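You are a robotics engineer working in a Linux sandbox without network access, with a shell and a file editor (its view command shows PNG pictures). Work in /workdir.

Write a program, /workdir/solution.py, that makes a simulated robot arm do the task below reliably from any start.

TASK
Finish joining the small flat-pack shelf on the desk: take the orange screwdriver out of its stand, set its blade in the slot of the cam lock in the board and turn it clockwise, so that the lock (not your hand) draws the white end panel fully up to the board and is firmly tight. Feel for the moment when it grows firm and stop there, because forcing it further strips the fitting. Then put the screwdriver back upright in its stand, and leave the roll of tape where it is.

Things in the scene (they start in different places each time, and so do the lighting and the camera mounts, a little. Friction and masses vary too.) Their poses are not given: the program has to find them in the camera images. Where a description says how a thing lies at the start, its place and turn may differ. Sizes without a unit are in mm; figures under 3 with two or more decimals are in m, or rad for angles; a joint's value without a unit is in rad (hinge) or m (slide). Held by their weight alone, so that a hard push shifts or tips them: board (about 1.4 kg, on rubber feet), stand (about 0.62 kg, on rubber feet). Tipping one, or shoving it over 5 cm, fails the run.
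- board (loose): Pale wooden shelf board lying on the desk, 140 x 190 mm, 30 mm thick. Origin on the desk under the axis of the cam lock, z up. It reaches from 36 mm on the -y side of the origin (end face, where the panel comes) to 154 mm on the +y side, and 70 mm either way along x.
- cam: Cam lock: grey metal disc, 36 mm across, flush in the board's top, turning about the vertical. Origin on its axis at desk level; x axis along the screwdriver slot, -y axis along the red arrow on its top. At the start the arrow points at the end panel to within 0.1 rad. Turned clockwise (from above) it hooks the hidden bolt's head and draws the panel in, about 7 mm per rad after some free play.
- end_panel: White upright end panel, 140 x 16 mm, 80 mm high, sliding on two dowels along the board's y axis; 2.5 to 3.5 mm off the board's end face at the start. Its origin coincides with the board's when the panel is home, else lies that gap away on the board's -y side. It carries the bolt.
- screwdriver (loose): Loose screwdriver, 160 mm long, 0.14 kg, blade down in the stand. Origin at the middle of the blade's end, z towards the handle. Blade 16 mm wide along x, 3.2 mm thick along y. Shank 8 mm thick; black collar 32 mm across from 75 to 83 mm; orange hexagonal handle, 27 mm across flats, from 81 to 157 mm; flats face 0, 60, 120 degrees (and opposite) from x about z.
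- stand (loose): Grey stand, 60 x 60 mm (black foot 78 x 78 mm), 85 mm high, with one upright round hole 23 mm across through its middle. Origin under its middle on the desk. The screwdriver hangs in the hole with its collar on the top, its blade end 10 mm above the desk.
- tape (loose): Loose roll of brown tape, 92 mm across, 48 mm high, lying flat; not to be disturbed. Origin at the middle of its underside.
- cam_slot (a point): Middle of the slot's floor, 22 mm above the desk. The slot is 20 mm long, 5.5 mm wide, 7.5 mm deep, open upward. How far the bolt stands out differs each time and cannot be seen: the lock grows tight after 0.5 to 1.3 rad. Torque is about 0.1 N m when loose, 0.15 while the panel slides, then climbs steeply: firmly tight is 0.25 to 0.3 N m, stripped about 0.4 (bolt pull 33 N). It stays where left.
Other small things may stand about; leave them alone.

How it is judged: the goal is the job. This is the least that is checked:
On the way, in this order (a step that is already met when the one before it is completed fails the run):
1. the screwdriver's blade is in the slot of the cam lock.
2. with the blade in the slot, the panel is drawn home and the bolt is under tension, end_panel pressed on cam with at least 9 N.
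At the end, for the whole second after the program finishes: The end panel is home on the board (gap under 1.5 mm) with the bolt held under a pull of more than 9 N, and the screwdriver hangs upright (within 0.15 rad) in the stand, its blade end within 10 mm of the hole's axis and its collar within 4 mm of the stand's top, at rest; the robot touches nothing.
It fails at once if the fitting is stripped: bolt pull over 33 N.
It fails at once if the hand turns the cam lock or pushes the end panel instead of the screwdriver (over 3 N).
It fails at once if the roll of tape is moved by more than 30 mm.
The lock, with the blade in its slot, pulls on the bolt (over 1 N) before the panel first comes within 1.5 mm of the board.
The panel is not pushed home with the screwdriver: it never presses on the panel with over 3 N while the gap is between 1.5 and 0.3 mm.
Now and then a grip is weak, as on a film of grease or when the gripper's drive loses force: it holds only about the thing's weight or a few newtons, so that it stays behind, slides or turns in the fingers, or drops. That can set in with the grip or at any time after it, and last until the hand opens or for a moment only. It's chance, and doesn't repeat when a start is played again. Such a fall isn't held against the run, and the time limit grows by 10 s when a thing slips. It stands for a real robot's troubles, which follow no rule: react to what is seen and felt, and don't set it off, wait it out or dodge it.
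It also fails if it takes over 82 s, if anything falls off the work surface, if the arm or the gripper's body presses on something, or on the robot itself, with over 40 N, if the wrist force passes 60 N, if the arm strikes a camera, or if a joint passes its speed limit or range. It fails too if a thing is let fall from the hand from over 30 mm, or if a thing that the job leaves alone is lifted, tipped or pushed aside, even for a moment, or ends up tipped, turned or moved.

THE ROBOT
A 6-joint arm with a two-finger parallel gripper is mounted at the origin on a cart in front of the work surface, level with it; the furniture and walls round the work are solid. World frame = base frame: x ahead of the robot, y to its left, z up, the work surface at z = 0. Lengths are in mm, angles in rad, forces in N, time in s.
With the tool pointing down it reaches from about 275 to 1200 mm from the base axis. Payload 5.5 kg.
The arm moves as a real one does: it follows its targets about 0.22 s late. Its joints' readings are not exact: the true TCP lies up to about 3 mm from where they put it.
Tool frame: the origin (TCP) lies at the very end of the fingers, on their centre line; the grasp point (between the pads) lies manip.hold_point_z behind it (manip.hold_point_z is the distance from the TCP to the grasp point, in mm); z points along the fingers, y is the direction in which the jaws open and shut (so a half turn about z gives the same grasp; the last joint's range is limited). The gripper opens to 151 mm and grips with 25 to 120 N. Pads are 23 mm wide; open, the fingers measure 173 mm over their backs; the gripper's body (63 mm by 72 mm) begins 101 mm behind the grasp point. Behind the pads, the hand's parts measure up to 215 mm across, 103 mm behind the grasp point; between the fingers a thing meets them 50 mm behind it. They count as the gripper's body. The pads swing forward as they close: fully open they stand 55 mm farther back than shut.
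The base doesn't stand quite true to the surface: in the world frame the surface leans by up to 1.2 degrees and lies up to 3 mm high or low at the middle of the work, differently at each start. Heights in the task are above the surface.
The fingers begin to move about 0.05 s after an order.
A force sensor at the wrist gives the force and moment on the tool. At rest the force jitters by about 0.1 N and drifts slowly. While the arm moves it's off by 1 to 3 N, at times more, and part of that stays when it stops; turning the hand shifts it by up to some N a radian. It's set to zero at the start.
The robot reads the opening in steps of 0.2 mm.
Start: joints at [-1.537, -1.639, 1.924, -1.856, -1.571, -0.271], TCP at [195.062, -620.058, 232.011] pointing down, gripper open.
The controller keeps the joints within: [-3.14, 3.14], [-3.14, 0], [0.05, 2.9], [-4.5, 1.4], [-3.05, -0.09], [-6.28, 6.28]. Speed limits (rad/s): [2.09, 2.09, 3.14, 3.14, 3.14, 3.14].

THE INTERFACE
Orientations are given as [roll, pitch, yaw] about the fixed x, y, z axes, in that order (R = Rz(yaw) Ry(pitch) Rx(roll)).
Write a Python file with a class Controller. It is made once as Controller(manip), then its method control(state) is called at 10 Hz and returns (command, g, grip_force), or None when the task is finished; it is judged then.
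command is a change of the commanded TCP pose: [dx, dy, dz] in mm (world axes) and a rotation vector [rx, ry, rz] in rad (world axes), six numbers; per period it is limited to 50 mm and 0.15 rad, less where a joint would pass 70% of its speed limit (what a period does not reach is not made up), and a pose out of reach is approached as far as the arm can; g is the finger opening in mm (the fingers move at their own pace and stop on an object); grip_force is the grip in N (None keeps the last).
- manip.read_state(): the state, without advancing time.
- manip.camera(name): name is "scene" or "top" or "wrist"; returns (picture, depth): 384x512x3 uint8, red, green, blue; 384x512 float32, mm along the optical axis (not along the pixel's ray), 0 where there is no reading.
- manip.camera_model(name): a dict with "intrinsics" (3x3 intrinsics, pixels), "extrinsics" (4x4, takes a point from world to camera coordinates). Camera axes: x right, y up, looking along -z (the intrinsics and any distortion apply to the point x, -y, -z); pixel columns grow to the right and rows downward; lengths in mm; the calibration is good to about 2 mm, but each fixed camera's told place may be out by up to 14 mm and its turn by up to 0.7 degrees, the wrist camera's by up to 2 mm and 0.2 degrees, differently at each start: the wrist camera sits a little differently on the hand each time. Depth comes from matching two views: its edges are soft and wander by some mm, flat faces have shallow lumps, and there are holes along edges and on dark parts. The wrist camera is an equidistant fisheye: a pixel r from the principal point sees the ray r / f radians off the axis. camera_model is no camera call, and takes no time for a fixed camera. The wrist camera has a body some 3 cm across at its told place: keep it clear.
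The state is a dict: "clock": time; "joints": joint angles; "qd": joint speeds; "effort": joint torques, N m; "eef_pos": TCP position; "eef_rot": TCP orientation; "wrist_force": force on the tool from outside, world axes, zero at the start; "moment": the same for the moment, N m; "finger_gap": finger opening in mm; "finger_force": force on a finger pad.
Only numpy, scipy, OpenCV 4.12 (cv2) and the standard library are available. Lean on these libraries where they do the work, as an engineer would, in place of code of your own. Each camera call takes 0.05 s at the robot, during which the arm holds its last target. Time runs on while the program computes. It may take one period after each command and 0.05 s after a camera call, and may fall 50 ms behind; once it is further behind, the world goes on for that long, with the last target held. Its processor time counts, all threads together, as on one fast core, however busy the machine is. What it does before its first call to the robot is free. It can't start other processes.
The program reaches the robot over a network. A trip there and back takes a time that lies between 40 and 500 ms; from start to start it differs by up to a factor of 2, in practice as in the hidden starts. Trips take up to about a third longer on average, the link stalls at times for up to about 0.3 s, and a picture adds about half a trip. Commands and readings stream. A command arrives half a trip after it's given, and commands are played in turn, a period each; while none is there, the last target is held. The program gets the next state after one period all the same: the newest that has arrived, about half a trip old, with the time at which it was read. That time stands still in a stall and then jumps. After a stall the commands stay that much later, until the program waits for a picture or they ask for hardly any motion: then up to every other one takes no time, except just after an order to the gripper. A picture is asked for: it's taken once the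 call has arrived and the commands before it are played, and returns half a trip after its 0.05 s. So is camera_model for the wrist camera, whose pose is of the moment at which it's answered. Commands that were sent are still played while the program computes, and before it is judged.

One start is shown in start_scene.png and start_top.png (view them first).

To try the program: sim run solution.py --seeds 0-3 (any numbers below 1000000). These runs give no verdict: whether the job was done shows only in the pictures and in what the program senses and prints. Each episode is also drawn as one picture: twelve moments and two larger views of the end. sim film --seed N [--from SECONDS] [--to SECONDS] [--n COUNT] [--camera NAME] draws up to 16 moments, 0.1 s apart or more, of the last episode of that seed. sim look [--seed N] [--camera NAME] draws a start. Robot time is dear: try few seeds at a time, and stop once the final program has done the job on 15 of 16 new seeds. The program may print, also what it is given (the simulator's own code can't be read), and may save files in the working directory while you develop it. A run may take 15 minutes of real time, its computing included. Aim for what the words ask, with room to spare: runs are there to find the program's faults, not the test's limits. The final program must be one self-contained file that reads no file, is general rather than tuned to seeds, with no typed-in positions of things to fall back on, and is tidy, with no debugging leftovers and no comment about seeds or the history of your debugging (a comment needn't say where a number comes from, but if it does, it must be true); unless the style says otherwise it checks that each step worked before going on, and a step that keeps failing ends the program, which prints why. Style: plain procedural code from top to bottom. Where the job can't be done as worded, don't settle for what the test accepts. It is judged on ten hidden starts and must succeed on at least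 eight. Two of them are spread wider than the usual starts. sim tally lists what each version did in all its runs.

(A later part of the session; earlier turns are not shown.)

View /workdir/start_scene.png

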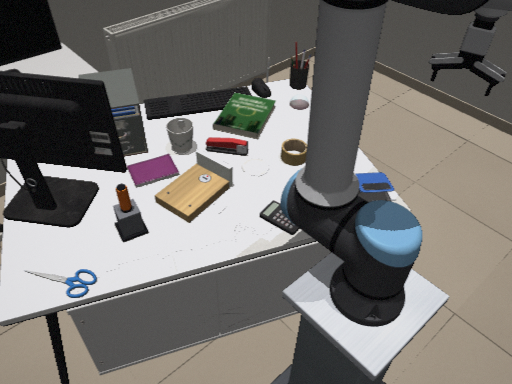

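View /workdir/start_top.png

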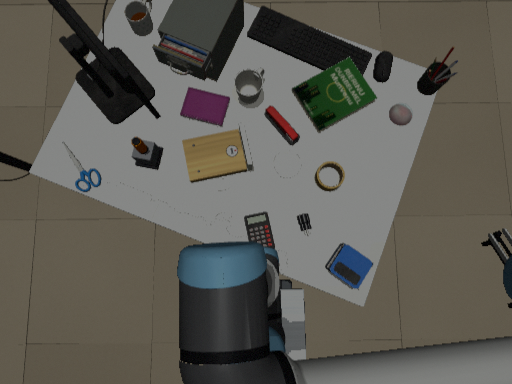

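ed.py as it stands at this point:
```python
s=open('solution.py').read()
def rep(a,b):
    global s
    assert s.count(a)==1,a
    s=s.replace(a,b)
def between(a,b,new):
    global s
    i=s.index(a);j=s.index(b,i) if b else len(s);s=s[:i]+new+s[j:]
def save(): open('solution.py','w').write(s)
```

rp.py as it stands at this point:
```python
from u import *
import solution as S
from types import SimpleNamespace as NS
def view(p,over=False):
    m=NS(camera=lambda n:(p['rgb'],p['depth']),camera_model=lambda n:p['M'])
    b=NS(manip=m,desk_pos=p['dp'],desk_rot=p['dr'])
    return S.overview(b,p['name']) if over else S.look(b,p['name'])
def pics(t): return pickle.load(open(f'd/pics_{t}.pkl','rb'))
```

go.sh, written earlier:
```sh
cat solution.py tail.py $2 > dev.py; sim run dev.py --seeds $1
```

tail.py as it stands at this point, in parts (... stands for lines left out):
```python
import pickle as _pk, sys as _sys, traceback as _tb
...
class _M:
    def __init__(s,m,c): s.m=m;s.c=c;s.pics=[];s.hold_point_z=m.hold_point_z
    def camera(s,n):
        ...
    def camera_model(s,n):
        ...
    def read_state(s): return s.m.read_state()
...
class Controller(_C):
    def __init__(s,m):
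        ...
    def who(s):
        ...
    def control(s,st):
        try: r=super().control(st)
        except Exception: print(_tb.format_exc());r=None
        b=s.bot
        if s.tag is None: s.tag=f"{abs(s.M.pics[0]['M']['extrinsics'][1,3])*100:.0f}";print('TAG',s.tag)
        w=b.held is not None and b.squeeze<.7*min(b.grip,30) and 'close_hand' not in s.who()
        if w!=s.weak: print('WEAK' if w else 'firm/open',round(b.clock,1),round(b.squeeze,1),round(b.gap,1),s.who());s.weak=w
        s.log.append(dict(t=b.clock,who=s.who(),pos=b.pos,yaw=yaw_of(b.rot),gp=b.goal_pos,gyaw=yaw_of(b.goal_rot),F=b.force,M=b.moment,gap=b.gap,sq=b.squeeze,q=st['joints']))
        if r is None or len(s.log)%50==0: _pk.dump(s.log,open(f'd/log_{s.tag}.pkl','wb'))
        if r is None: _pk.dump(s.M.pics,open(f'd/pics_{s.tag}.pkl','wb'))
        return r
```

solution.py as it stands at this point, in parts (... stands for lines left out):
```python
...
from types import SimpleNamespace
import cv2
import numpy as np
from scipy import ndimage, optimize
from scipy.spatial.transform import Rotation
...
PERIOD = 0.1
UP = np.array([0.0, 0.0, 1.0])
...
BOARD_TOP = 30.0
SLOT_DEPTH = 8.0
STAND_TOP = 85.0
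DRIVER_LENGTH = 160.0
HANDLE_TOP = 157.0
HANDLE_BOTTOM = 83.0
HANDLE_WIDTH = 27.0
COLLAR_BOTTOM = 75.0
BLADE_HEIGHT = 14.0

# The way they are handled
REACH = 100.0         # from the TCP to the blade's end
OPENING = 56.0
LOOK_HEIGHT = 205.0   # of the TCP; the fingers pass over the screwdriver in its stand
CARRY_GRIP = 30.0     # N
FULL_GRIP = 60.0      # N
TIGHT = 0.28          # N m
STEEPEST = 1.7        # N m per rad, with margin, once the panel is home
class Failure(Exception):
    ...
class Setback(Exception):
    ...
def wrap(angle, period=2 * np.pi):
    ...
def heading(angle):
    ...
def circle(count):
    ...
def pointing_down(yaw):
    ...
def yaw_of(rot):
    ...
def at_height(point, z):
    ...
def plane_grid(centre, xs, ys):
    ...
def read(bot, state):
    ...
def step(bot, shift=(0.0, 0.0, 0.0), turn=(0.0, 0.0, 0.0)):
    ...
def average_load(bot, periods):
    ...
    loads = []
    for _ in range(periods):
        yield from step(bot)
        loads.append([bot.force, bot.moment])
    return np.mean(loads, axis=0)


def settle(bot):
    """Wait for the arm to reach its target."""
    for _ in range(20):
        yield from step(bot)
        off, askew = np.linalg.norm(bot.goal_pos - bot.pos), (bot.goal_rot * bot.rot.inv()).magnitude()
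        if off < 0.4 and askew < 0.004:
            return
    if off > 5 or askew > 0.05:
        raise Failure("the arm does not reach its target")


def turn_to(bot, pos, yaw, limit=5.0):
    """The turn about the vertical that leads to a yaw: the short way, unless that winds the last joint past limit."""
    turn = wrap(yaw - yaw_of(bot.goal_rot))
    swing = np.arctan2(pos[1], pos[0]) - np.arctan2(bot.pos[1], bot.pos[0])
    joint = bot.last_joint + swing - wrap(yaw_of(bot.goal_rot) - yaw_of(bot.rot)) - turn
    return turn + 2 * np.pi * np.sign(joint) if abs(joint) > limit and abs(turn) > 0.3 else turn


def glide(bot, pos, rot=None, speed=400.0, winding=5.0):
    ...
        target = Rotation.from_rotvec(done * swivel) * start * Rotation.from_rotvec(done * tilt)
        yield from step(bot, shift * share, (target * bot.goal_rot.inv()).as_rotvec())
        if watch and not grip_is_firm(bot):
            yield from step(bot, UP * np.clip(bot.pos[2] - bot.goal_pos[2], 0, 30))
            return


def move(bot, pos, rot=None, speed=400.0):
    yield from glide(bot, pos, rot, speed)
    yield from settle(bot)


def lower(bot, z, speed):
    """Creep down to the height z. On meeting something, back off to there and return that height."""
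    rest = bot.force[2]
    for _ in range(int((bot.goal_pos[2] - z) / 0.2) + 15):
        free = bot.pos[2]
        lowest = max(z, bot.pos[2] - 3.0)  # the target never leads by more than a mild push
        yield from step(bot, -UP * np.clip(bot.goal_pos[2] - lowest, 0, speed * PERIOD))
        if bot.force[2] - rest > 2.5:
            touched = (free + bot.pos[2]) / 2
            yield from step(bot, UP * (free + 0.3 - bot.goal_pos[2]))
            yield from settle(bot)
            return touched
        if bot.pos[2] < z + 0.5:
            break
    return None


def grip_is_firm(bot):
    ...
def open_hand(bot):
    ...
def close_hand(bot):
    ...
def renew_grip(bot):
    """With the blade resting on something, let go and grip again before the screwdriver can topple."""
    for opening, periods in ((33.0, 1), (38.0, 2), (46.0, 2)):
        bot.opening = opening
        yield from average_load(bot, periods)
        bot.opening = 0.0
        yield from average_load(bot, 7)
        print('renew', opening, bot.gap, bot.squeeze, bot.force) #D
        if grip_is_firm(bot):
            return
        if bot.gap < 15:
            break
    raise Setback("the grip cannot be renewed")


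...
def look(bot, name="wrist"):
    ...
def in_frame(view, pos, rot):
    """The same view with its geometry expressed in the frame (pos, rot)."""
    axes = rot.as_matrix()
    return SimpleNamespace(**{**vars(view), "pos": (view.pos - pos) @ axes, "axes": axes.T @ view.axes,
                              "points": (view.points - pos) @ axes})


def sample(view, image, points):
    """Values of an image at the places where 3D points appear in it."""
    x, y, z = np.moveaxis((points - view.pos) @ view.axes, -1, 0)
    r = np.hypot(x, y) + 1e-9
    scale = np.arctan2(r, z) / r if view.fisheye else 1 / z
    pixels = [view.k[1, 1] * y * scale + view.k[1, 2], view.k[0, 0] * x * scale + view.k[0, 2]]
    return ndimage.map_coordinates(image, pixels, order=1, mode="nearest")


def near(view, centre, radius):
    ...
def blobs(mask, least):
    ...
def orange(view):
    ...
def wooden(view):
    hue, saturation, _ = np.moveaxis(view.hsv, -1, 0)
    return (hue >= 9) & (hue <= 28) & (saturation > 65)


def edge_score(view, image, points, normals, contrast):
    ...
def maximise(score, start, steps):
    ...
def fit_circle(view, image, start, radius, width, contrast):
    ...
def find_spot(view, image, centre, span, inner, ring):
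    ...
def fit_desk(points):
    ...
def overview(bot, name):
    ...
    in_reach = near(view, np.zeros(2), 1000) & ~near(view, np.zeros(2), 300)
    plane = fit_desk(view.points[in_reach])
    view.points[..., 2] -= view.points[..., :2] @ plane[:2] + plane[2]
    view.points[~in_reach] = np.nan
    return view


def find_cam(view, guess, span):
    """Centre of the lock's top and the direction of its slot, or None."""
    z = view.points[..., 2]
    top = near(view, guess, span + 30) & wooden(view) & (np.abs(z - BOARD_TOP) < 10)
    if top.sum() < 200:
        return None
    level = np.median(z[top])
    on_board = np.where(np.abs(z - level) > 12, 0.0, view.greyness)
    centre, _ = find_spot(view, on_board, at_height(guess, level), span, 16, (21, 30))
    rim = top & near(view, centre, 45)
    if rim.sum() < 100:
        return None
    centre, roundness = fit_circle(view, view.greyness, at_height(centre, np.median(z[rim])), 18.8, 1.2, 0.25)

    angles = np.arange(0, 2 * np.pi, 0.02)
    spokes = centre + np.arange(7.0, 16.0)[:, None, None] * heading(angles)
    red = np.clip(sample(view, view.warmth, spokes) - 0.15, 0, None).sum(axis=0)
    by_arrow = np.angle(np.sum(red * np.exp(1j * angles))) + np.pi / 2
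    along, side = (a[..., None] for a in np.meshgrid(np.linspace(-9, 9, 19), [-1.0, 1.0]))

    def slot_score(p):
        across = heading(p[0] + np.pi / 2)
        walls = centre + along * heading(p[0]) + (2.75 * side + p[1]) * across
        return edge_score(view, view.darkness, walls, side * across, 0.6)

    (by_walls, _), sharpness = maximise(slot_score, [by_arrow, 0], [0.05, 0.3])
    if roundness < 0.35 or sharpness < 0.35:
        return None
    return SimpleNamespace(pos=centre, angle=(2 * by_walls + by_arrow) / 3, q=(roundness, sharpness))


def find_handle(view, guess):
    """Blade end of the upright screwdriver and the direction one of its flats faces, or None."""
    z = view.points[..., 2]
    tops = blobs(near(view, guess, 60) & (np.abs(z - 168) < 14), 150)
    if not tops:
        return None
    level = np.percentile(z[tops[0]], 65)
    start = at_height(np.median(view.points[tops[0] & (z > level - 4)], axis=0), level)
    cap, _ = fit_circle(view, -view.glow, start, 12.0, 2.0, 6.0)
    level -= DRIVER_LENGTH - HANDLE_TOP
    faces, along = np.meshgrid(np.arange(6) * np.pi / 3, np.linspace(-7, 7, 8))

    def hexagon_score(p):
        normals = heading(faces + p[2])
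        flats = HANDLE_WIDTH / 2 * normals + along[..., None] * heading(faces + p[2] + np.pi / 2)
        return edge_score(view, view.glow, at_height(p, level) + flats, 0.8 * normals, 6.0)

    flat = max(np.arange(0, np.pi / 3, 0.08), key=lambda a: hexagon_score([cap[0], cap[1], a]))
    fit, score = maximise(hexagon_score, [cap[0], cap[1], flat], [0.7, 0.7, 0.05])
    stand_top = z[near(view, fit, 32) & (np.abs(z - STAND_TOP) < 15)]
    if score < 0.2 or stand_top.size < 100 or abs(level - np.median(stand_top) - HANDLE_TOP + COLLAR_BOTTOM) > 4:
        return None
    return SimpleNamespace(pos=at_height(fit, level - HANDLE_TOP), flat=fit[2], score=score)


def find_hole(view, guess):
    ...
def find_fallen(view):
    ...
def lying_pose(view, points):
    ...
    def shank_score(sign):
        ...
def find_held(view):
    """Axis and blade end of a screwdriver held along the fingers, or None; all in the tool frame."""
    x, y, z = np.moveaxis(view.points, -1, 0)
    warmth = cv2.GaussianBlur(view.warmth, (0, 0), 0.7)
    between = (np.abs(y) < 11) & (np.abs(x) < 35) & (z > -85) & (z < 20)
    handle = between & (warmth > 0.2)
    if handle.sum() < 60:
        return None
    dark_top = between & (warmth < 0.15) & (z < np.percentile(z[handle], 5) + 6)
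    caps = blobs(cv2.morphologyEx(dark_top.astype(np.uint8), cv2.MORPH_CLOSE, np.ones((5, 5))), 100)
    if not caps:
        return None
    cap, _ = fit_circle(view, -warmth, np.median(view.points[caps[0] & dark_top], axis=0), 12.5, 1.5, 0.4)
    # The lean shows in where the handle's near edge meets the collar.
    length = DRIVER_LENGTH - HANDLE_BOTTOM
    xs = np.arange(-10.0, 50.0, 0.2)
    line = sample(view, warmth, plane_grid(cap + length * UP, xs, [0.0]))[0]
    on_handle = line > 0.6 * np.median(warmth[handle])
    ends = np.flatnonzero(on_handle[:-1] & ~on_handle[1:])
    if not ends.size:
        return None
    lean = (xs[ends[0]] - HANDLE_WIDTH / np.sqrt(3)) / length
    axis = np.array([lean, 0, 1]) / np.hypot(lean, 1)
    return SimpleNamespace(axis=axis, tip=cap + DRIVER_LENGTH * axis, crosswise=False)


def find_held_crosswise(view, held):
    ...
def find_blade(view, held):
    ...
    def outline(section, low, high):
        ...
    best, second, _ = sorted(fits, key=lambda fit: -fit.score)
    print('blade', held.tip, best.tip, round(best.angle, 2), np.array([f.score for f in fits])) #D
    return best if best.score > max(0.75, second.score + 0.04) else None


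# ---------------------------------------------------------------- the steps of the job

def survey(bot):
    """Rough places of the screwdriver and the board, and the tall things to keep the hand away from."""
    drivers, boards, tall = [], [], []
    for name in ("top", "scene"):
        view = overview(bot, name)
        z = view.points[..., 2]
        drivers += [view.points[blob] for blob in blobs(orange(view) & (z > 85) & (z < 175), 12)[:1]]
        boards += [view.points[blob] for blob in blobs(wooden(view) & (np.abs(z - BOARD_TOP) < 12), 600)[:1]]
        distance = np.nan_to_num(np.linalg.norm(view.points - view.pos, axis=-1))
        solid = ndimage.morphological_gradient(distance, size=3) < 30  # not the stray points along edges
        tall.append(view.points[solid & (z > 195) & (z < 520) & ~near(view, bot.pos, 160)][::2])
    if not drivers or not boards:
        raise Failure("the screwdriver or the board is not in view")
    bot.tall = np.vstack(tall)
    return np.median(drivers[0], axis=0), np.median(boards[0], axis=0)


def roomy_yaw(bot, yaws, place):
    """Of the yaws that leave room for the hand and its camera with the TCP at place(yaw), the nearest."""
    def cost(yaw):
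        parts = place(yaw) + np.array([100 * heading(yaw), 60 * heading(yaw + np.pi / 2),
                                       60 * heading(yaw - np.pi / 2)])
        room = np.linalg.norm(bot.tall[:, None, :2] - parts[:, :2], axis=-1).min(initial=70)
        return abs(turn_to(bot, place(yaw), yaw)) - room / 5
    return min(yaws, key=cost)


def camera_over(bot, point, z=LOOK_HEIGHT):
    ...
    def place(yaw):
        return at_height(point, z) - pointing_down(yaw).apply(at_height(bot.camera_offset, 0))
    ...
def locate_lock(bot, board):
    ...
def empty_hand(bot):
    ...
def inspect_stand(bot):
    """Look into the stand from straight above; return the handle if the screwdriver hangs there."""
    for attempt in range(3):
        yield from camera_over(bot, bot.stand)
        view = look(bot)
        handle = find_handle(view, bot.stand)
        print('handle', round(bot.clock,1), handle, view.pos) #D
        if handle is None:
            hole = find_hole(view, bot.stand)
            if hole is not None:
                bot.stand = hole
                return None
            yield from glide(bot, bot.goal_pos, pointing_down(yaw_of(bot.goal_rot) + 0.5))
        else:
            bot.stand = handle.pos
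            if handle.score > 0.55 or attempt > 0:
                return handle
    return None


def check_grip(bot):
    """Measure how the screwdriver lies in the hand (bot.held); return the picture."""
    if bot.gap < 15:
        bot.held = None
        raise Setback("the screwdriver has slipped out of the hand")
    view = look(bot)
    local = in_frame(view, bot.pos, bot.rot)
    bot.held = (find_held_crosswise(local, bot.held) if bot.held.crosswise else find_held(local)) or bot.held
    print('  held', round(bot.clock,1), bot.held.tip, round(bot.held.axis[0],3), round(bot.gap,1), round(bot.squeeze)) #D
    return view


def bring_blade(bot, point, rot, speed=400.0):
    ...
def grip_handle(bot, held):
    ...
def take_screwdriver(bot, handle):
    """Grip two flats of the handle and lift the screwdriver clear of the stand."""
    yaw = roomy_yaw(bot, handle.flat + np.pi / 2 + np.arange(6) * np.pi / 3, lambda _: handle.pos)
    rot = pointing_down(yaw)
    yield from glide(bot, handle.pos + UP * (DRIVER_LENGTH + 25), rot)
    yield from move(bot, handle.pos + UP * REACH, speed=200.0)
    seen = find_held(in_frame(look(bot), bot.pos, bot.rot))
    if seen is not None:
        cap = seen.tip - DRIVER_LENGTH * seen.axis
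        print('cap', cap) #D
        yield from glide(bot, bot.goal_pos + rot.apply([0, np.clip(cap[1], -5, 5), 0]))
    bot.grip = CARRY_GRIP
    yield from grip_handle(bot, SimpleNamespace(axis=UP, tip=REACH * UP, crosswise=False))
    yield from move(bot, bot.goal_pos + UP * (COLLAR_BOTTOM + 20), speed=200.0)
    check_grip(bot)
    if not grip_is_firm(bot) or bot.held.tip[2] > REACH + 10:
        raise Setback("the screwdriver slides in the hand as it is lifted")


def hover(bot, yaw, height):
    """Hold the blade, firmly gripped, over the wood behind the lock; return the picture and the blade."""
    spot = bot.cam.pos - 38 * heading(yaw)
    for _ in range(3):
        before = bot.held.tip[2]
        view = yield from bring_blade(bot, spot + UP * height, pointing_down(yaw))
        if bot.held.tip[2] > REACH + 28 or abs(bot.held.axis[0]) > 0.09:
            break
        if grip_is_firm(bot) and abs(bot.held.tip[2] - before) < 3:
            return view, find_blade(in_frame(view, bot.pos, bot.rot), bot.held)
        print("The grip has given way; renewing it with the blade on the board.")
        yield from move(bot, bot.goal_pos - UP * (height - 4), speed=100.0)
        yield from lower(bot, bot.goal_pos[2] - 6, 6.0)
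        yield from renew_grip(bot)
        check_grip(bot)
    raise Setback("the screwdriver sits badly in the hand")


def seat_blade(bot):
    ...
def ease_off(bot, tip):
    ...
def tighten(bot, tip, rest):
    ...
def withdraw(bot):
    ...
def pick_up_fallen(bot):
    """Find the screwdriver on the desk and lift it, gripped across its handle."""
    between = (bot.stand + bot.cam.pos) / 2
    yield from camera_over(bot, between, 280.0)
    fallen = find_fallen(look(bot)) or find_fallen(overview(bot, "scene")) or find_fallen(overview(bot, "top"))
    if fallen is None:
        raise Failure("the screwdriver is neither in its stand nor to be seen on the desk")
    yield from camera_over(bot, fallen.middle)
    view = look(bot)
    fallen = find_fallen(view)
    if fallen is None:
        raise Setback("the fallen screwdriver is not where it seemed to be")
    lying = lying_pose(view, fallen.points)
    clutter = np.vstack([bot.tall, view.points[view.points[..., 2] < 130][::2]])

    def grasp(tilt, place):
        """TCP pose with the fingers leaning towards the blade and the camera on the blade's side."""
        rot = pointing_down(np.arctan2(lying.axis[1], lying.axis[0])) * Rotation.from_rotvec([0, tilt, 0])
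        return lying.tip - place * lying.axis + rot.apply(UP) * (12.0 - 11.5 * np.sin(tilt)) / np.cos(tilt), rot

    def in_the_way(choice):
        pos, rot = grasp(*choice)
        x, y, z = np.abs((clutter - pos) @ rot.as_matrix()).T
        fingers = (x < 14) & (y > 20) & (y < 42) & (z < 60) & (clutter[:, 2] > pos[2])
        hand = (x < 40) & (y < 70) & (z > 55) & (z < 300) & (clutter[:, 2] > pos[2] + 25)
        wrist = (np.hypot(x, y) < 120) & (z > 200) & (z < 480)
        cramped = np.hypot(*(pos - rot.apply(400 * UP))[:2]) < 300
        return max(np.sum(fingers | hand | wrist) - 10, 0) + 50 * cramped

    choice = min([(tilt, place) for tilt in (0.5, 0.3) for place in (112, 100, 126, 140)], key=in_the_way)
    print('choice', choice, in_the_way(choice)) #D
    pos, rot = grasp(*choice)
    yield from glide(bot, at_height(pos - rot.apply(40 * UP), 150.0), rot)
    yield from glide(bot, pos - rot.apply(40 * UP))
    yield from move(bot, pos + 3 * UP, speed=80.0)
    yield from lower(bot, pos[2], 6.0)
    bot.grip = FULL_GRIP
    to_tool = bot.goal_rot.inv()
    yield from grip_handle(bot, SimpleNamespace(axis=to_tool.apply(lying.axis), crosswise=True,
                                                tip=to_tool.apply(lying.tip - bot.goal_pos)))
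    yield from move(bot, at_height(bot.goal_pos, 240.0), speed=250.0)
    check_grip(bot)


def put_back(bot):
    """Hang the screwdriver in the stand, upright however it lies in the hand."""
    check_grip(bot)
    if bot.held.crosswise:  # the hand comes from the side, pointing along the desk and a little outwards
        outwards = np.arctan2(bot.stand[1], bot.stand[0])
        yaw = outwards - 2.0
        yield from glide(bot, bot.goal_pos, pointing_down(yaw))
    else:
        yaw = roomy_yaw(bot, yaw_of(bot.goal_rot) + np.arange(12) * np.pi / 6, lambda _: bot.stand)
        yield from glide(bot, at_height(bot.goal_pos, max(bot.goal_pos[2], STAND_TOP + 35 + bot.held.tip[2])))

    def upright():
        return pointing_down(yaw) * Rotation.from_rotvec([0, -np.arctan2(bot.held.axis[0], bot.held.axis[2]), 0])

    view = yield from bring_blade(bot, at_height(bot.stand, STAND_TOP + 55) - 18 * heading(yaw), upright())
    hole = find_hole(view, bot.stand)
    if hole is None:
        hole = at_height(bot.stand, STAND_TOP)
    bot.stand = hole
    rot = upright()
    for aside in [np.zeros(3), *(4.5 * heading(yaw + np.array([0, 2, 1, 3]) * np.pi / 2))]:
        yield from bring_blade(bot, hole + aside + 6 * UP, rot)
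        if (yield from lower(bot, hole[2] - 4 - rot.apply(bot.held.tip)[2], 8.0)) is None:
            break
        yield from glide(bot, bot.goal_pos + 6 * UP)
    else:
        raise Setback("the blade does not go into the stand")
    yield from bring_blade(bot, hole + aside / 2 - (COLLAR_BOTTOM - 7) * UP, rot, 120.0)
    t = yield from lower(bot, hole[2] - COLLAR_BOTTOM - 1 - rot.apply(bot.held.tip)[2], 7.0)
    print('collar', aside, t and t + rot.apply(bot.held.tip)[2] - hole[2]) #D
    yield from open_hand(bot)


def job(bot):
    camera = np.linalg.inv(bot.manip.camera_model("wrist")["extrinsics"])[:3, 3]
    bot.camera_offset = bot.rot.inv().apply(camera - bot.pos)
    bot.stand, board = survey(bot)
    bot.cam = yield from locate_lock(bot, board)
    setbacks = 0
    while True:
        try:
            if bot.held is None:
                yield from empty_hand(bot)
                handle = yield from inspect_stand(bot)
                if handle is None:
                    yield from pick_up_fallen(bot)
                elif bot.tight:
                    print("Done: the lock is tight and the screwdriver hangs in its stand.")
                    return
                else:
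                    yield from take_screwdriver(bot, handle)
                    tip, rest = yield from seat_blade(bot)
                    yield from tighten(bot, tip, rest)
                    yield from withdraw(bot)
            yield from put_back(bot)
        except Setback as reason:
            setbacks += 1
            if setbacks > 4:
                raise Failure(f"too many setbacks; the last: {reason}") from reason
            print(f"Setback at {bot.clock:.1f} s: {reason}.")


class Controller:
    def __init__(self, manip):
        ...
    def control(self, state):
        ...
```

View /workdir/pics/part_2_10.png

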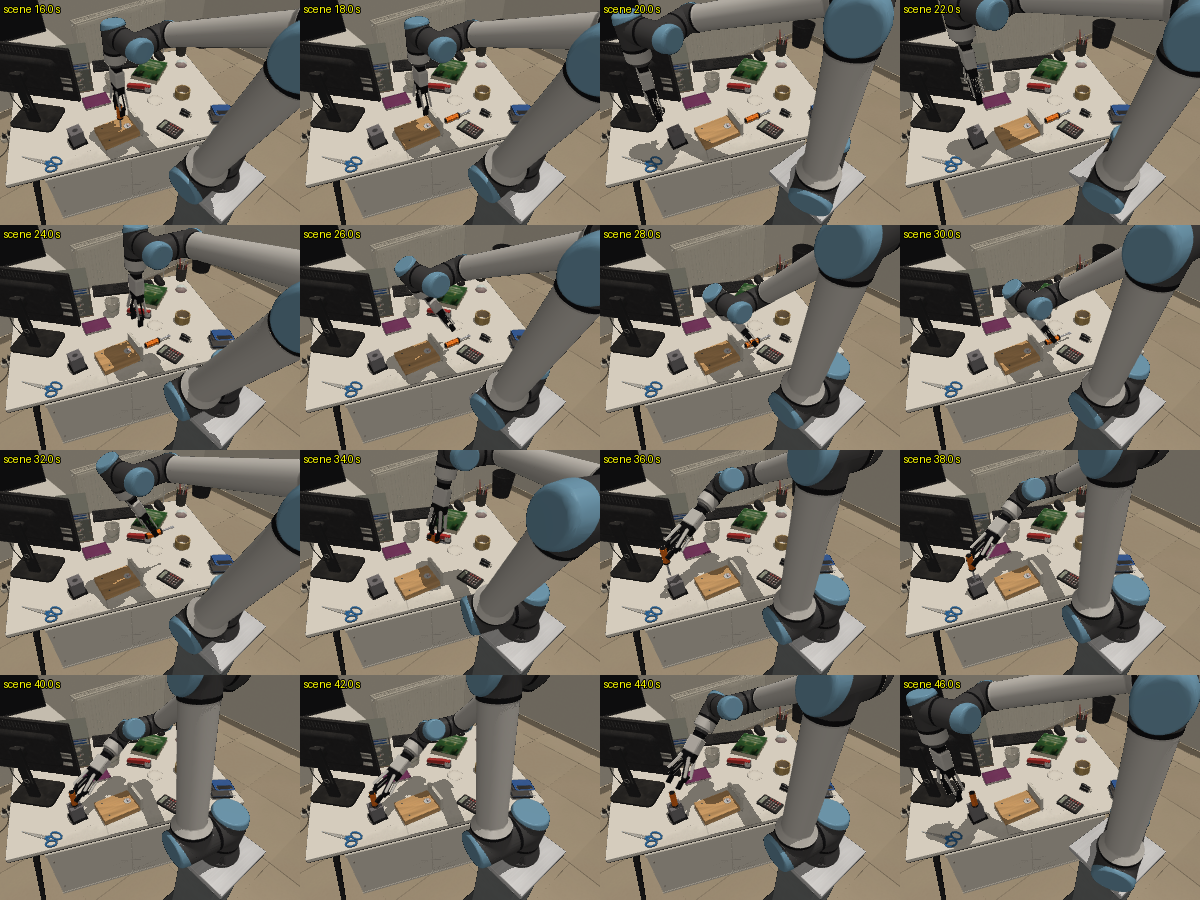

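```bash
cd /workdir; python3 - <<'E'
from ed import *
between("def settle(","def turn_to(",'''def settle(bot):
    """Wait for the arm to reach its target; False if it stays well short of it."""
    for _ in range(15):
        yield from step(bot)
        off, askew = np.linalg.norm(bot.goal_pos - bot.pos), (bot.goal_rot * bot.rot.inv()).magnitude()
        if off < 0.4 and askew < 0.004:
            break
    return off < 2 and askew < 0.02


''')
between("def move(","def lower(",'''def move(bot, pos, rot=None, speed=400.0):
    """Glide and wait. What the controller's limits cut off the motion is sent once more."""
    rot = bot.goal_rot if rot is None else rot
    for _ in range(2):
        yield from glide(bot, pos, rot, speed)
        if (yield from settle(bot)):
            return
        if np.linalg.norm(bot.force) > 15:
            raise Failure("the hand has run into something")
        bot.goal_pos, bot.goal_rot = bot.pos, bot.rot
    raise Failure("the arm does not reach its target")


''')
rep('''        if grip_is_firm(bot):
            return
        if bot.gap < 15:''','''        if grip_is_firm(bot):
            yield from step(bot, 0.8 * UP)  # the closing pads have pressed the blade down
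            return
        if bot.gap < 15:''')
rep('''        outwards = np.arctan2(bot.stand[1], bot.stand[0])
        yaw = outwards - 2.0
        yield from glide(bot, bot.goal_pos, pointing_down(yaw))
''','''        yaw = np.arctan2(bot.stand[1], bot.stand[0]) - 2.0
        yield from glide(bot, at_height(bot.stand, 260.0) + 60 * heading(yaw), pointing_down(yaw), winding=3.2)
''')
rep('''    choice = min([(tilt, place) for tilt in (0.5, 0.3) for place in (112, 100, 126, 140)], key=in_the_way)''',
'''    tilts = np.clip(np.arcsin(lying.axis[2]) + np.array([0.5, 0.3]), 0.0, 0.95)
    choice = min([(tilt, place) for tilt in tilts for place in (112, 100, 126, 140)], key=in_the_way)''')
rep("    yield from move(bot, at_height(bot.goal_pos, 240.0), speed=250.0)\n    check_grip(bot)\n","    yield from move(bot, at_height(bot.goal_pos, 200.0))\n")
save()
E
sh go.sh 12-23 > o1.txt; grep -E "^seed .*(ran|stopped)|peaks|WEAK|firm/|Setback|Stopped|Done|Lock|touched|given|renew|collar|Trace|Error|curve" o1.txt | cut -c1-170
```

```text
seed 12: ran (44.26 s, 0.42 s of it while the program computed)
  peaks (forces smoothed over 0.04 s; joint_speed as a share of its limit): {'wrist_N': 13.28, 'joint_speed': 0.57}
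    touched 20.3 -7.884241764040169
    Lock tight at 0.275 N m after 0.94 rad.
    curve 28.3 [0.1  0.19 0.19 0.2  0.19 0.19 0.22 0.24 0.29] [0.33 0.01 0.25]
    collar [0. 0. 0.] -74.9799567406774
    Done: the lock is tight and the screwdriver hangs in its stand.
seed 13: ran (48.28 s, 0.64 s of it while the program computed)
  peaks (forces smoothed over 0.04 s; joint_speed as a share of its limit): {'wrist_N': 13.71, 'joint_speed': 0.46}
    touched 19.9167 -7.879428863071723
    Lock tight at 0.273 N m after 1.24 rad.
    curve 33.7 [0.13 0.17 0.19 0.19 0.19 0.18 0.22 0.25 0.29] [ 0.04  0.91 -0.05]
    collar [0. 0. 0.] -74.8310022349783
    Done: the lock is tight and the screwdriver hangs in its stand.
seed 14: ran (46.81 s, 0.38 s of it while the program computed)
  peaks (forces smoothed over 0.04 s; joint_speed as a share of its limit): {'wrist_N': 3.68, 'joint_speed': 0.52}
    touched 22.55 -7.9196330045272845
    Lock tight at 0.274 N m after 1.04 rad.
    curve 32.0 [0.16 0.19 0.19 0.21 0.2  0.2  0.21 0.23 0.28] [ 0.43  0.33 -0.02]
    collar [0. 0. 0.] -74.80828915053488
    Done: the lock is tight and the screwdriver hangs in its stand.
seed 15: ran (1.74 s, 0.11 s of it while the program computed)
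  peaks (forces smoothed over 0.04 s; joint_speed as a share of its limit): {'wrist_N': 0.04, 'joint_speed': 0.0}
    Stopped: the screwdriver or the board is not in view.
seed 16: ran (43.09 s, 0.43 s of it while the program computed)
  peaks (forces smoothed over 0.04 s; joint_speed as a share of its limit): {'wrist_N': 23.62, 'joint_speed': 0.47}
    touched 19.2917 -6.518614664996932
    Lock tight at 0.274 N m after 1.11 rad.
    curve 28.2 [0.1  0.17 0.18 0.18 0.17 0.18 0.22 0.24 0.28] [ 0.24 -0.74 -0.22]
    collar [0. 0. 0.] -73.6312957894725
    Done: the lock is tight and the screwdriver hangs in its stand.
seed 17: ran (40.17 s, 0.46 s of it while the program computed)
  peaks (forces smoothed over 0.04 s; joint_speed as a share of its limit): {'wrist_N': 15.71, 'joint_speed': 0.44}
    touched 18.575 -7.455576491595181
    Lock tight at 0.273 N m after 0.97 rad.
    curve 26.5 [0.12 0.16 0.19 0.18 0.18 0.19 0.2  0.23 0.27] [0.47 0.58 0.1 ]
    collar [0. 0. 0.] -74.12343808444132
    Done: the lock is tight and the screwdriver hangs in its stand.
seed 18: ran (46.37 s, 0.49 s of it while the program computed)
  peaks (forces smoothed over 0.04 s; joint_speed as a share of its limit): {'wrist_N': 14.19, 'joint_speed': 0.58}
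    touched 20.3917 -7.797123555695322
    Lock tight at 0.274 N m after 1.20 rad.
    curve 31.7 [0.12 0.2  0.21 0.22 0.2  0.23 0.22 0.25 0.28] [ 0.78 -0.4  -0.37]
    collar [0. 0. 0.] -74.78559361757823
    Done: the lock is tight and the screwdriver hangs in its stand.
seed 19: ran (46.71 s, 0.38 s of it while the program computed)
  peaks (forces smoothed over 0.04 s; joint_speed as a share of its limit): {'wrist_N': 20.58, 'joint_speed': 0.48}
    touched 20.675 -7.25894763858588
    Lock tight at 0.274 N m after 1.44 rad.
    curve 32.4 [0.12 0.18 0.18 0.18 0.18 0.19 0.22 0.23 0.28] [ 0.11 -0.22  0.03]
    collar [0. 0. 0.] -74.06359842767101
    Done: the lock is tight and the screwdriver hangs in its stand.
seed 20: ran (1.67 s, 0.05 s of it while the program computed)
  peaks (forces smoothed over 0.04 s; joint_speed as a share of its limit): {'wrist_N': 0.05, 'joint_speed': 0.0}
    Stopped: the screwdriver or the board is not in view.
seed 21: ran (44.4 s, 0.43 s of it while the program computed)
  peaks (forces smoothed over 0.04 s; joint_speed as a share of its limit): {'wrist_N': 18.34, 'joint_speed': 0.48}
    touched 21.1167 -6.5219798970754965
    Lock tight at 0.274 N m after 1.12 rad.
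    curve 30.1 [0.14 0.2  0.19 0.2  0.19 0.19 0.2  0.23 0.28] [0.33 0.4  0.01]
    collar [0. 0. 0.] -73.52190861043893
    Done: the lock is tight and the screwdriver hangs in its stand.
seed 22: ran (46.93 s, 0.51 s of it while the program computed)
  peaks (forces smoothed over 0.04 s; joint_speed as a share of its limit): {'wrist_N': 25.08, 'joint_speed': 0.44}
    touched 19.175 -6.921501849003107
    Lock tight at 0.276 N m after 1.49 rad.
    curve 33.0 [0.12 0.19 0.21 0.19 0.21 0.21 0.23 0.27 0.29] [ 0.75  0.13 -0.32]
    collar [0. 0. 0.] -74.00903787220837
    Done: the lock is tight and the screwdriver hangs in its stand.
seed 23: ran (46.69 s, 0.72 s of it while the program computed)
  peaks (forces smoothed over 0.04 s; joint_speed as a share of its limit): {'wrist_N': 11.77, 'joint_speed': 0.55}
    touched 20.4583 -6.54006388889826
    Lock tight at 0.276 N m after 1.25 rad.
    curve 31.0 [0.12 0.19 0.2  0.2  0.2  0.22 0.22 0.23 0.28] [ 0.49 -0.94 -1.22]
    collar [0. 0. 0.] -73.56452024991847
    Done: the lock is tight and the screwdriver hangs in its stand.
```

```bash
cd /workdir; grep -A4 -E "^seed (15|20): ran" o1.txt | grep TAG; python3 -c "
from rp import *
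import re
t=open('o1.txt').read();rows=[]
for s in (15,20):
  tag=re.search(f'seed {s}: ran.*?TAG (\d+)',t,re.S)[1];r=[]
  for p in pics(tag)[:2]:
    v=view(p,1);z=v.points[...,2]
    print(s,p['name'],[b.sum() for b in S.blobs(S.orange(v)&(z>85)&(z<175),1)],[b.sum() for b in S.blobs(S.wooden(v)&(abs(z-30)<12),50)],S.fit_desk(view(p).points[~np.isnan(z)]))
    r.append(p['rgb'][...,::-1])
  r.append(hm(v.points,p['depth']));rows.append(np.hstack(r))
cv2.imwrite('m.png',np.vstack(rows))" 2>&1
```

View /workdir/m.png

```text
    TAG 45297
    TAG 45045
<string>:6: SyntaxWarning: invalid escape sequence '\d'
/workdir/u.py:11: RuntimeWarning: invalid value encountered in cast
  a=cv2.applyColorMap(np.clip((P[...,2]-lo)/(hi-lo)*255,0,255).astype('u1'),cv2.COLORMAP_TURBO);a[dep==0]=0;return a
15 top [] [np.int64(2181), np.int64(215)] [-0.002  0.02  -2.838]
15 scene [] [np.int64(2089), np.int64(489)] [  0.02    0.013 -21.953]
20 top [np.int64(1), np.int64(1)] [np.int64(2369), np.int64(316)] [ 0.008 -0.021 12.79 ]
20 scene [] [np.int64(1883), np.int64(513)] [ 0.018 -0.015  2.485]
```

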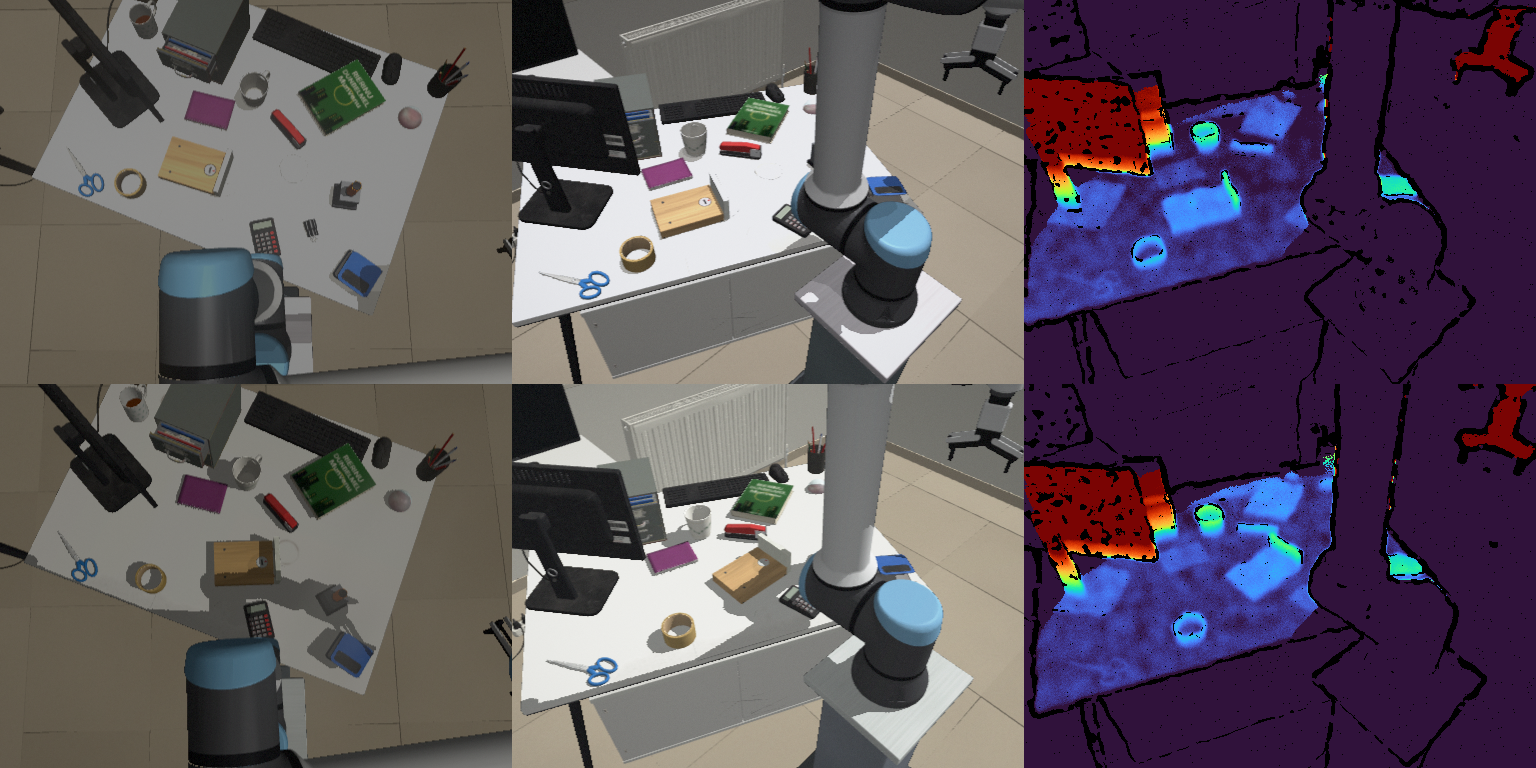

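```bash
cd /workdir; cat > t6.py <<'E'
from rp import *
import glob
for f in sorted(glob.glob('d/pics_*.pkl')):
  P=pickle.load(open(f,'rb'));print(f[7:12],end=' ')
  for p in P[:2]:
    v=view(p,1);z=v.points[...,2]
    for b in S.blobs(z>62,25):
        q=v.points[b];top=np.percentile(q[:,2],97);c=np.median(q[q[:,2]>top-30],0);r=np.percentile(np.hypot(*(q-c)[:,:2].T),90)
        if 110<top<200 and r<80: print(p['name'][0],c[:2].round(),f"n{b.sum()} top{top:.0f} r{r:.0f} w{np.percentile(v.warmth[b],92):.2f}",end=' | ')
    b=S.blobs(S.wooden(v)&(abs(z-30)<12),50)[0];print('B',b.sum(),np.median(v.hsv[b],0)[:2],end=' ')
  w=[]
  for p in P:
    if p['who'].endswith('xx') or p['name']!='wrist':continue
    L=S.in_frame(view(p),p['pos'],p['rot']);x,y,z=np.moveaxis(L.points,-1,0);m=(abs(y)<8)&(x>5)&(x<20)&(z>-45)&(z<0)
    if m.sum()>100: w.append(np.median(L.warmth[m]))
  if len(P)>2:
    v=view(P[2]);m=S.wooden(v)&(abs(v.points[...,2]-30)<15);print('HW',np.round([min(w),max(w)],2),np.median(v.warmth[m]).round(2),np.median(v.hsv[m],0),end='')
  print()
E
python3 t6.py
```

```text
42787 t [ 438. -178.] n336 top170 r32 w0.16 | B 2442 [ 17. 131.] s [814. 514.] n605 top200 r25 w0.07 | s [ 461. -165.] n426 top159 r40 w0.35 | B 1905 [ 16. 117.] HW [0.43 0.44] 0.15 [ 17. 152. 159.]
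43986 t [421. 271.] n347 top167 r33 w0.38 | B 2296 [ 19. 124.] s [428. 299.] n618 top166 r33 w0.33 | B 2105 [ 18. 109.] HW [0.26 0.33] 0.13 [ 18. 140. 142.]
44402 t [ 526. -205.] n343 top170 r32 w0.18 | B 2274 [20. 94.] s [ 543. -190.] n397 top162 r33 w0.25 | B 1909 [17. 91.] HW [0.42 0.43] 0.08 [ 21. 125. 139.]
44544 t [401. 235.] n363 top174 r32 w0.37 | B 2281 [ 18. 124.] s [388. 248.] n610 top166 r33 w0.22 | B 1973 [ 18. 101.] HW [0.41 0.42] 0.14 [ 17. 146. 166.]
44688 t [584. 280.] n389 top165 r32 w0.40 | B 2292 [ 19. 135.] s [570. 296.] n589 top169 r32 w0.30 | B 1978 [ 18. 109.] HW [0.42 0.43] 0.13 [ 18. 151. 149.]
45045 t [ 390. -262.] n355 top165 r31 w0.13 | B 2369 [ 18. 127.] B 1883 [ 17. 104.] 
45087 t [559. 389.] n423 top169 r33 w0.26 | B 2214 [ 17. 119.] s [553. 395.] n611 top169 r33 w0.23 | B 2367 [ 16. 103.] HW [0.41 0.44] 0.15 [ 17. 152. 152.]
45105 t [445. 315.] n386 top170 r32 w0.23 | t [819. 490.] n176 top167 r24 w0.04 | B 2265 [ 18. 117.] s [421. 315.] n610 top165 r31 w0.32 | B 1913 [ 17. 109.] HW [0.37 0.39] 0.12 [ 18. 139. 171.]
45297 t [ 463. -272.] n384 top168 r32 w0.13 | B 2181 [20. 99.] B 2089 [17. 99.] 
45402 t [ 412. -154.] n333 top169 r32 w0.37 | B 2196 [ 19. 124.] B 2033 [ 17. 102.] HW [0.43 0.44] 0.12 [ 18. 144.  54.]
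45454 t [612. 275.] n377 top169 r31 w0.38 | t [807. 491.] n126 top184 r31 w0.21 | t [679. 298.] n25 top171 r12 w0.33 | B 2248 [ 17. 118.] s [604. 269.] n557 top168 r32 w0.30 | B 2622 [ 16. 104.] HW [0.4 0.4] 0.12 [ 17. 131. 182.]
45525 t [ 440. -282.] n416 top168 r34 w0.38 | t [782. 488.] n173 top183 r24 w0.19 | B 2363 [ 17. 126.] B 2314 [ 15. 112.] HW [0.42 0.43] 0.16 [ 16. 144. 168.]
45533 t [ 535. -389.] n357 top161 r33 w0.42 | t [805. 479.] n158 top196 r29 w0.23 | B 2270 [ 22. 110.] B 1944 [20. 98.] HW [0.42 0.44] 0.09 [ 20. 130. 176.]
45667 t [546. 314.] n341 top165 r30 w0.39 | t [813. 484.] n35 top113 r30 w0.15 | B 2231 [ 18. 127.] s [525. 336.] n554 top166 r31 w0.33 | B 2029 [ 16. 110.] HW [0.42 0.42] 0.14 [ 17. 146. 147.]
46061 t [ 465. -399.] n400 top167 r33 w0.39 | B 2336 [ 23. 110.] B 2017 [19. 97.] HW [0.43 0.44] 0.11 [ 19. 140. 167.]
46434 t [553. 270.] n401 top170 r33 w0.38 | B 2296 [ 20. 109.] s [548. 280.] n526 top165 r32 w0.23 | B 1807 [17. 98.] HW [0.32 0.37] 0.13 [ 17. 135. 171.]
46565 t [ 475. -210.] n389 top170 r33 w0.35 | t [794. 500.] n77 top142 r12 w0.14 | B 2397 [ 18. 125.] s [ 478. -206.] n360 top160 r35 w0.21 | B 2244 [17. 92.] HW [0.29 0.36] 0.12 [ 17. 131.  70.]
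46579 t [ 479. -174.] n318 top167 r32 w0.34 | B 2093 [ 16. 114.] s [ 458. -179.] n414 top166 r34 w0.33 | B 2276 [ 16. 111.] HW [0.41 0.42] 0.14 [ 16. 139. 164.]
46635 t [ 569. -225.] n384 top169 r33 w0.38 | t [825. 487.] n167 top184 r24 w0.22 | B 2270 [ 17. 124.] s [ 548. -215.] n356 top156 r33 w0.33 | B 2027 [ 15. 108.] HW [0.26 0.33] 0.14 [ 16. 137. 159.]
46927 t [ 481. -206.] n317 top168 r32 w0.37 | B 2306 [ 22. 100.] s [ 467. -187.] n392 top163 r34 w0.22 | s [785. 494.] n200 top115 r32 w0.11 | s [801. 512.] n108 top144 r22 w0.06 | B 1783 [18. 89.] HW [0.42 0.42] 0.12 [ 18. 137. 109.]
48645 t [ 397. -283.] n354 top169 r34 w0.34 | B 2231 [ 16. 106.] B 2103 [ 16. 106.] HW [0.43 0.43] 0.15 [ 16. 143. 150.]
```

```bash
cd /workdir; python3 - <<'E'
from ed import *
between("def survey(","def roomy_yaw(",'''def survey(bot):
    """Rough places of the stand and the board; notes the tall things to keep the hand away from."""
    stands, boards, tall = [], [], []
    for name in ("top", "scene"):
        view = overview(bot, name)
        z = view.points[..., 2]
        stands += find_stands(view)
        boards += [view.points[blob] for blob in blobs(wooden(view) & (np.abs(z - BOARD_TOP) < 12), 600)[:1]]
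        distance = np.nan_to_num(np.linalg.norm(view.points - view.pos, axis=-1))
        solid = ndimage.morphological_gradient(distance, size=3) < 30  # not the stray points along edges
        tall.append(view.points[solid & (z > 195) & (z < 520) & ~near(view, bot.pos, 160)][::2])
    bot.tall = np.vstack(tall)
    stands = [stand for stand in stands if np.sum(np.hypot(*(bot.tall - stand.pos)[:, :2].T) < 50) < 5]
    if not stands or not boards:
        raise Failure("the screwdriver or the board is not in view")
    return min(stands, key=lambda stand: stand.misfit).pos, np.median(boards[0], axis=0)


''')
rep("def find_cam(",'''def find_stands(view):
    """Things shaped like the stand with the screwdriver in it; haze can all but wash out the orange."""
    stands = []
    for blob in blobs(view.points[..., 2] > 62, 100):
        points = view.points[blob]
        top = np.percentile(points[:, 2], 97)
        pos = np.median(points[points[:, 2] > top - 30], axis=0)
        radius = np.percentile(np.hypot(*(points - pos)[:, :2].T), 90)
        misfit = abs(top - HANGING_TOP) + 2 * abs(radius - 32) - 30 * np.percentile(view.warmth[blob], 92)
        if misfit < 35:
            stands.append(SimpleNamespace(pos=pos, misfit=misfit))
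    return stands


def find_cam(''')
rep("BLADE_HEIGHT = 14.0\n","BLADE_HEIGHT = 14.0\nHANGING_TOP = STAND_TOP - COLLAR_BOTTOM + DRIVER_LENGTH\n")
rep("np.abs(z - 168) < 14","np.abs(z - HANGING_TOP) < 16")
rep("(saturation > 65)","(saturation > 55)")
rep("(warmth > 0.2)\n","(warmth > 0.17)\n");rep("(warmth < 0.15) & (z <","(warmth < 0.13) & (z <")
rep("def sample(",'''def in_hand(bot, view):
    """A wrist view in the tool frame."""
    rot = Rotation.from_matrix(view.axes @ bot.mount.axes.T)
    return in_frame(view, view.pos - rot.apply(bot.mount.pos), rot)


def sample(''')
rep("find_held(in_frame(look(bot), bot.pos, bot.rot))","find_held(in_hand(bot, look(bot)))")
rep("local = in_frame(view, bot.pos, bot.rot)","local = in_hand(bot, view)")
rep("find_blade(in_frame(view, bot.pos, bot.rot),","find_blade(in_hand(bot, view),")
rep("bot.camera_offset, 0","bot.mount.pos, 0")
between("    camera = np.linalg.inv(bot.manip","    bot.stand, board =","    bot.mount = in_frame(look(bot), bot.pos, bot.rot)  # where the wrist camera sits on the hand\n")
rep('''                return handle
    return None
''','''                return handle
    raise Failure("neither the screwdriver nor the empty hole is to be seen in the stand")
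''')
save()
E
sed -i "s/s.M.pics\[0\]\['M'\]/s.M.pics[1]['M']/" tail.py
python3 - <<'E'
from rp import *
import glob
for f in sorted(glob.glob('d/pics_*.pkl')):
  P=pickle.load(open(f,'rb'));d={p['name']:p for p in P[:2]}
  m=NS(camera=lambda n:(d[n]['rgb'],d[n]['depth']),camera_model=lambda n:d[n]['M'])
  b=NS(manip=m,desk_pos=P[0]['dp'],desk_rot=P[0]['dr'],pos=P[0]['pos'])
  e=[]
  for p in P[2:]:
    if p['name']=='wrist':
      L=S.in_frame(view(p),p['pos'],p['rot']);e.append(L.pos)
  print(f,*S.survey(b),np.ptp(e,axis=0) if e else '')
E
cat > injC.py <<'E'
_fb=find_blade;_n=[0]
def find_blade(v,h):
    b=_fb(v,h);_n[0]+=1
    if _n[0]==2: b.tip=b.tip+2.5*heading(b.angle+np.pi/2);print('INJECT offset')
    return b
E
cat > injD.py <<'E'
_C2=Controller
class Controller(_C2):
    n=0
    def control(s,st):
        r=super().control(st)
        if r and s.who().startswith('seat_blade/glide'):
            s.n+=1
            if s.n==8: print('INJECT loosen');r=(r[0],27.6,r[2])
        return r
E
F='^seed .*(ran|stopped)|peaks|WEAK|firm/|Setback|Stopped|Done|Lock|touched|given|renew|collar|Trace|Error|INJ|lying|choice|held|TAG'
sh go.sh 15 injC.py | grep -E "$F"; sh go.sh 20 injD.py | grep -E "$F";  sh go.sh 11 injA.py | grep -E "$F"
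```

```text
d/pics_42787.pkl [ 438.349 -178.291  163.038] [540.628  76.755  30.543] [0.425 0.324 0.549]
d/pics_43986.pkl [420.545 270.791 158.522] [511.72  103.678  29.546] [0.354 0.203 0.446]
d/pics_44402.pkl [ 526.481 -204.812  161.583] [543.969  81.874  30.953] [0.453 0.247 0.518]
d/pics_44544.pkl [400.873 235.385 166.198] [567.701 233.262  30.787] [0.376 0.384 0.482]
d/pics_44688.pkl [570.309 296.477 158.053] [524.144   5.498  30.175] [0.333 0.317 0.574]
d/pics_45045.pkl [ 390.07  -261.552  156.686] [510.269  17.239  29.941] 
d/pics_45087.pkl [558.92  388.591 158.813] [484.155 222.089  30.068] [1.169 0.229 0.674]
d/pics_45105.pkl [444.602 314.589 163.095] [600.144 190.432  30.061] [0.364 0.474 0.466]
d/pics_45297.pkl [ 462.98  -271.773  156.979] [572.124 222.301  30.595] 
d/pics_45402.pkl [ 412.273 -154.386  161.064] [533.601 129.289  29.323] [0.415 0.259 0.632]
d/pics_45454.pkl [611.856 274.677 161.265] [441.06  241.151  29.674] [0.333 0.313 0.578]
d/pics_45525.pkl [ 439.694 -281.801  159.451] [416.57  175.544  29.505] [0.569 0.222 0.44 ]
d/pics_45533.pkl [ 535.364 -388.789  149.259] [519.111  73.683  29.765] [0.36  0.284 0.544]
d/pics_45667.pkl [545.663 314.158 154.147] [549.139 105.025  29.744] [0.378 0.19  0.444]
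d/pics_46061.pkl [ 465.466 -399.043  158.911] [489.369 104.787  28.895] [0.461 0.33  0.505]
d/pics_46434.pkl [552.557 269.855 162.041] [601.537  83.912  29.111] [0.358 0.459 0.474]
d/pics_46565.pkl [ 474.847 -209.737  161.405] [477.08  166.261  29.828] [0.567 0.283 0.537]
d/pics_46579.pkl [ 478.832 -174.353  158.251] [565.16  260.838  30.139] [0.386 0.313 0.555]
d/pics_46635.pkl [ 569.132 -225.175  159.867] [580.734 129.701  29.371] [0.395 0.254 0.506]
d/pics_46927.pkl [ 481.176 -206.115  160.352] [538.948  62.406  30.607] [0.407 0.225 0.556]
d/pics_48645.pkl [ 397.473 -282.98   158.781] [535.004 173.11   30.171] [0.37  0.256 0.49 ]
seed 15: ran (57.48 s, 0.85 s of it while the program computed)
  peaks (forces smoothed over 0.04 s; joint_speed as a share of its limit): {'wrist_N': 18.44, 'joint_speed': 0.48}
    TAG 45297
      held 12.6 [-1.74 -1.64 99.83] -0.023 26.1 30
      held 15.6 [-0.91 -1.69 99.82] -0.018 26.1 30
      held 17.7 [-1.33 -1.7  99.82] -0.021 26.1 30
    INJECT offset
      held 19.4 [-1.78 -1.68 99.82] -0.023 26.1 30
    touched 21.0333 0.6656487478364568
      held 21.0 [-1.36 -1.64 99.92] -0.021 26.1 30
      held 21.9 [-1.35 -1.68 99.81] -0.021 26.1 30
      held 23.2 [-1.37 -1.67 99.9 ] -0.021 26.1 30
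      held 24.9 [-1.46 -1.7  99.86] -0.021 26.1 30
    touched 28.1083 -6.833380265192844
      held 28.1 [-1.36 -1.68 99.84] -0.021 26.1 30
    Lock tight at 0.290 N m after 1.47 rad.
      held 43.9 [ -1.49  -1.65 100.11] -0.021 25.2 63
      held 43.9 [ -1.47  -1.66 100.01] -0.021 25.2 63
      held 47.3 [ -2.07  -1.68 100.06] -0.026 25.2 63
      held 48.7 [ -2.1   -1.69 100.11] -0.026 25.2 63
      held 51.8 [ -1.63  -1.66 100.08] -0.023 25.2 63
    collar [0. 0. 0.] -73.44419076453104
    Done: the lock is tight and the screwdriver hangs in its stand.
seed 20: stopped at 37.71 s: the arm or the gripper's body pressed on something with over 40 N (gripper body on stand_c10) (37.71 s, 1.16 s of it while the program computed)
  peaks (forces smoothed over 0.04 s; joint_speed as a share of its limit): {'wrist_N': 59.97, 'joint_speed': 0.45}
    TAG 45045
      held 10.8 [ -0.6    0.33 100.02] -0.015 26.1 30
    INJECT loosen
    WEAK 11.9 0.0 27.6 seat_blade/glide/step
    firm/open 12.0 32.3 24.6 seat_blade/glide/step
      held 13.0 [ -0.6    0.33 100.02] -0.015 24.6 32
      held 14.4 [ -0.6    0.33 100.02] -0.015 24.6 31
      held 15.7 [ -0.6    0.33 100.02] -0.015 24.6 32
      held 17.0 [ -0.6    0.33 100.02] -0.015 24.6 33
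      held 18.2 [ -0.6    0.33 100.02] -0.015 24.6 35
      held 19.6 [ -0.6    0.33 100.02] -0.015 24.6 35
      held 20.9 [ -0.6    0.33 100.02] -0.015 24.6 35
    Setback at 20.9 s: the blade does not go into the slot.
      held 20.9 [ -0.6    0.33 100.02] -0.015 24.6 35
      held 23.7 [ -0.6    0.33 100.02] -0.015 24.6 35
      held 25.0 [ -0.6    0.33 100.02] -0.015 24.6 35
      held 28.1 [ -0.6    0.33 100.02] -0.015 24.6 35
    collar [0. 0. 0.] -69.74646552501734
    lying [ 433.66 -185.16   17.32] [-0.98  0.21 -0.05] [69.87 27.54 18.23] -0.08433503505602383 1.5850300545690708
    choice (np.float64(0.5473705501535603), 140) 388
seed 11: stopped at 82.00 s: out of time (82.0 s, 1.53 s of it while the program computed)
  peaks (forces smoothed over 0.04 s; joint_speed as a share of its limit): {'wrist_N': 28.03, 'joint_speed': 0.57}
    TAG 45525
      held 12.5 [ -1.29   0.97 100.32] -0.015 26.1 30
      held 15.4 [ -1.18   0.9  100.28] -0.015 26.1 30
      held 16.8 [ -0.56   0.9  100.3 ] -0.01 26.1 30
    INJECT drop
    WEAK 17.3 0.0 37.8 seat_blade/move/glide/step
      held 18.3 [ -0.56   0.9  100.3 ] -0.01 59.7 0
    Setback at 18.8 s: the screwdriver has slipped out of the hand.
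    firm/open 18.8 0.0 0.0 empty_hand/open_hand/step
    lying [417.4  342.98  14.32] [ 0.08 -1.   -0.02] [70.78 28.   17.72] -0.3381157793740779 0.5286098972226141
    choice (np.float64(0.5246924397985501), 112) 0
      held 36.0 [93.03  0.35 44.47] 0.875 26.5 61
      held 43.9 [92.97  0.03 44.7 ] 0.874 26.5 61
      held 45.4 [93.03  0.23 44.69] 0.873 26.5 61
      held 48.5 [93.03  0.23 44.69] 0.873 26.5 61
    collar [0. 0. 0.] -74.00791975692471
      held 59.4 [ -3.42   0.89 100.07] -0.026 26.1 30
      held 62.1 [-3.79  0.88 99.98] -0.028 26.1 30
      held 64.3 [-3.83  0.88 99.99] -0.028 26.1 30
      held 66.0 [-3.8   0.89 99.98] -0.028 26.1 30
    touched 69.2583 -6.854005868112154
      held 69.3 [-3.4   0.89 99.98] -0.026 26.1 30
    Lock tight at 0.272 N m after 1.21 rad.
      held 80.8 [ -4.22   0.87 100.23] -0.031 25.2 63
      held 80.8 [ -4.17   0.79 100.22] -0.031 25.2 63
```

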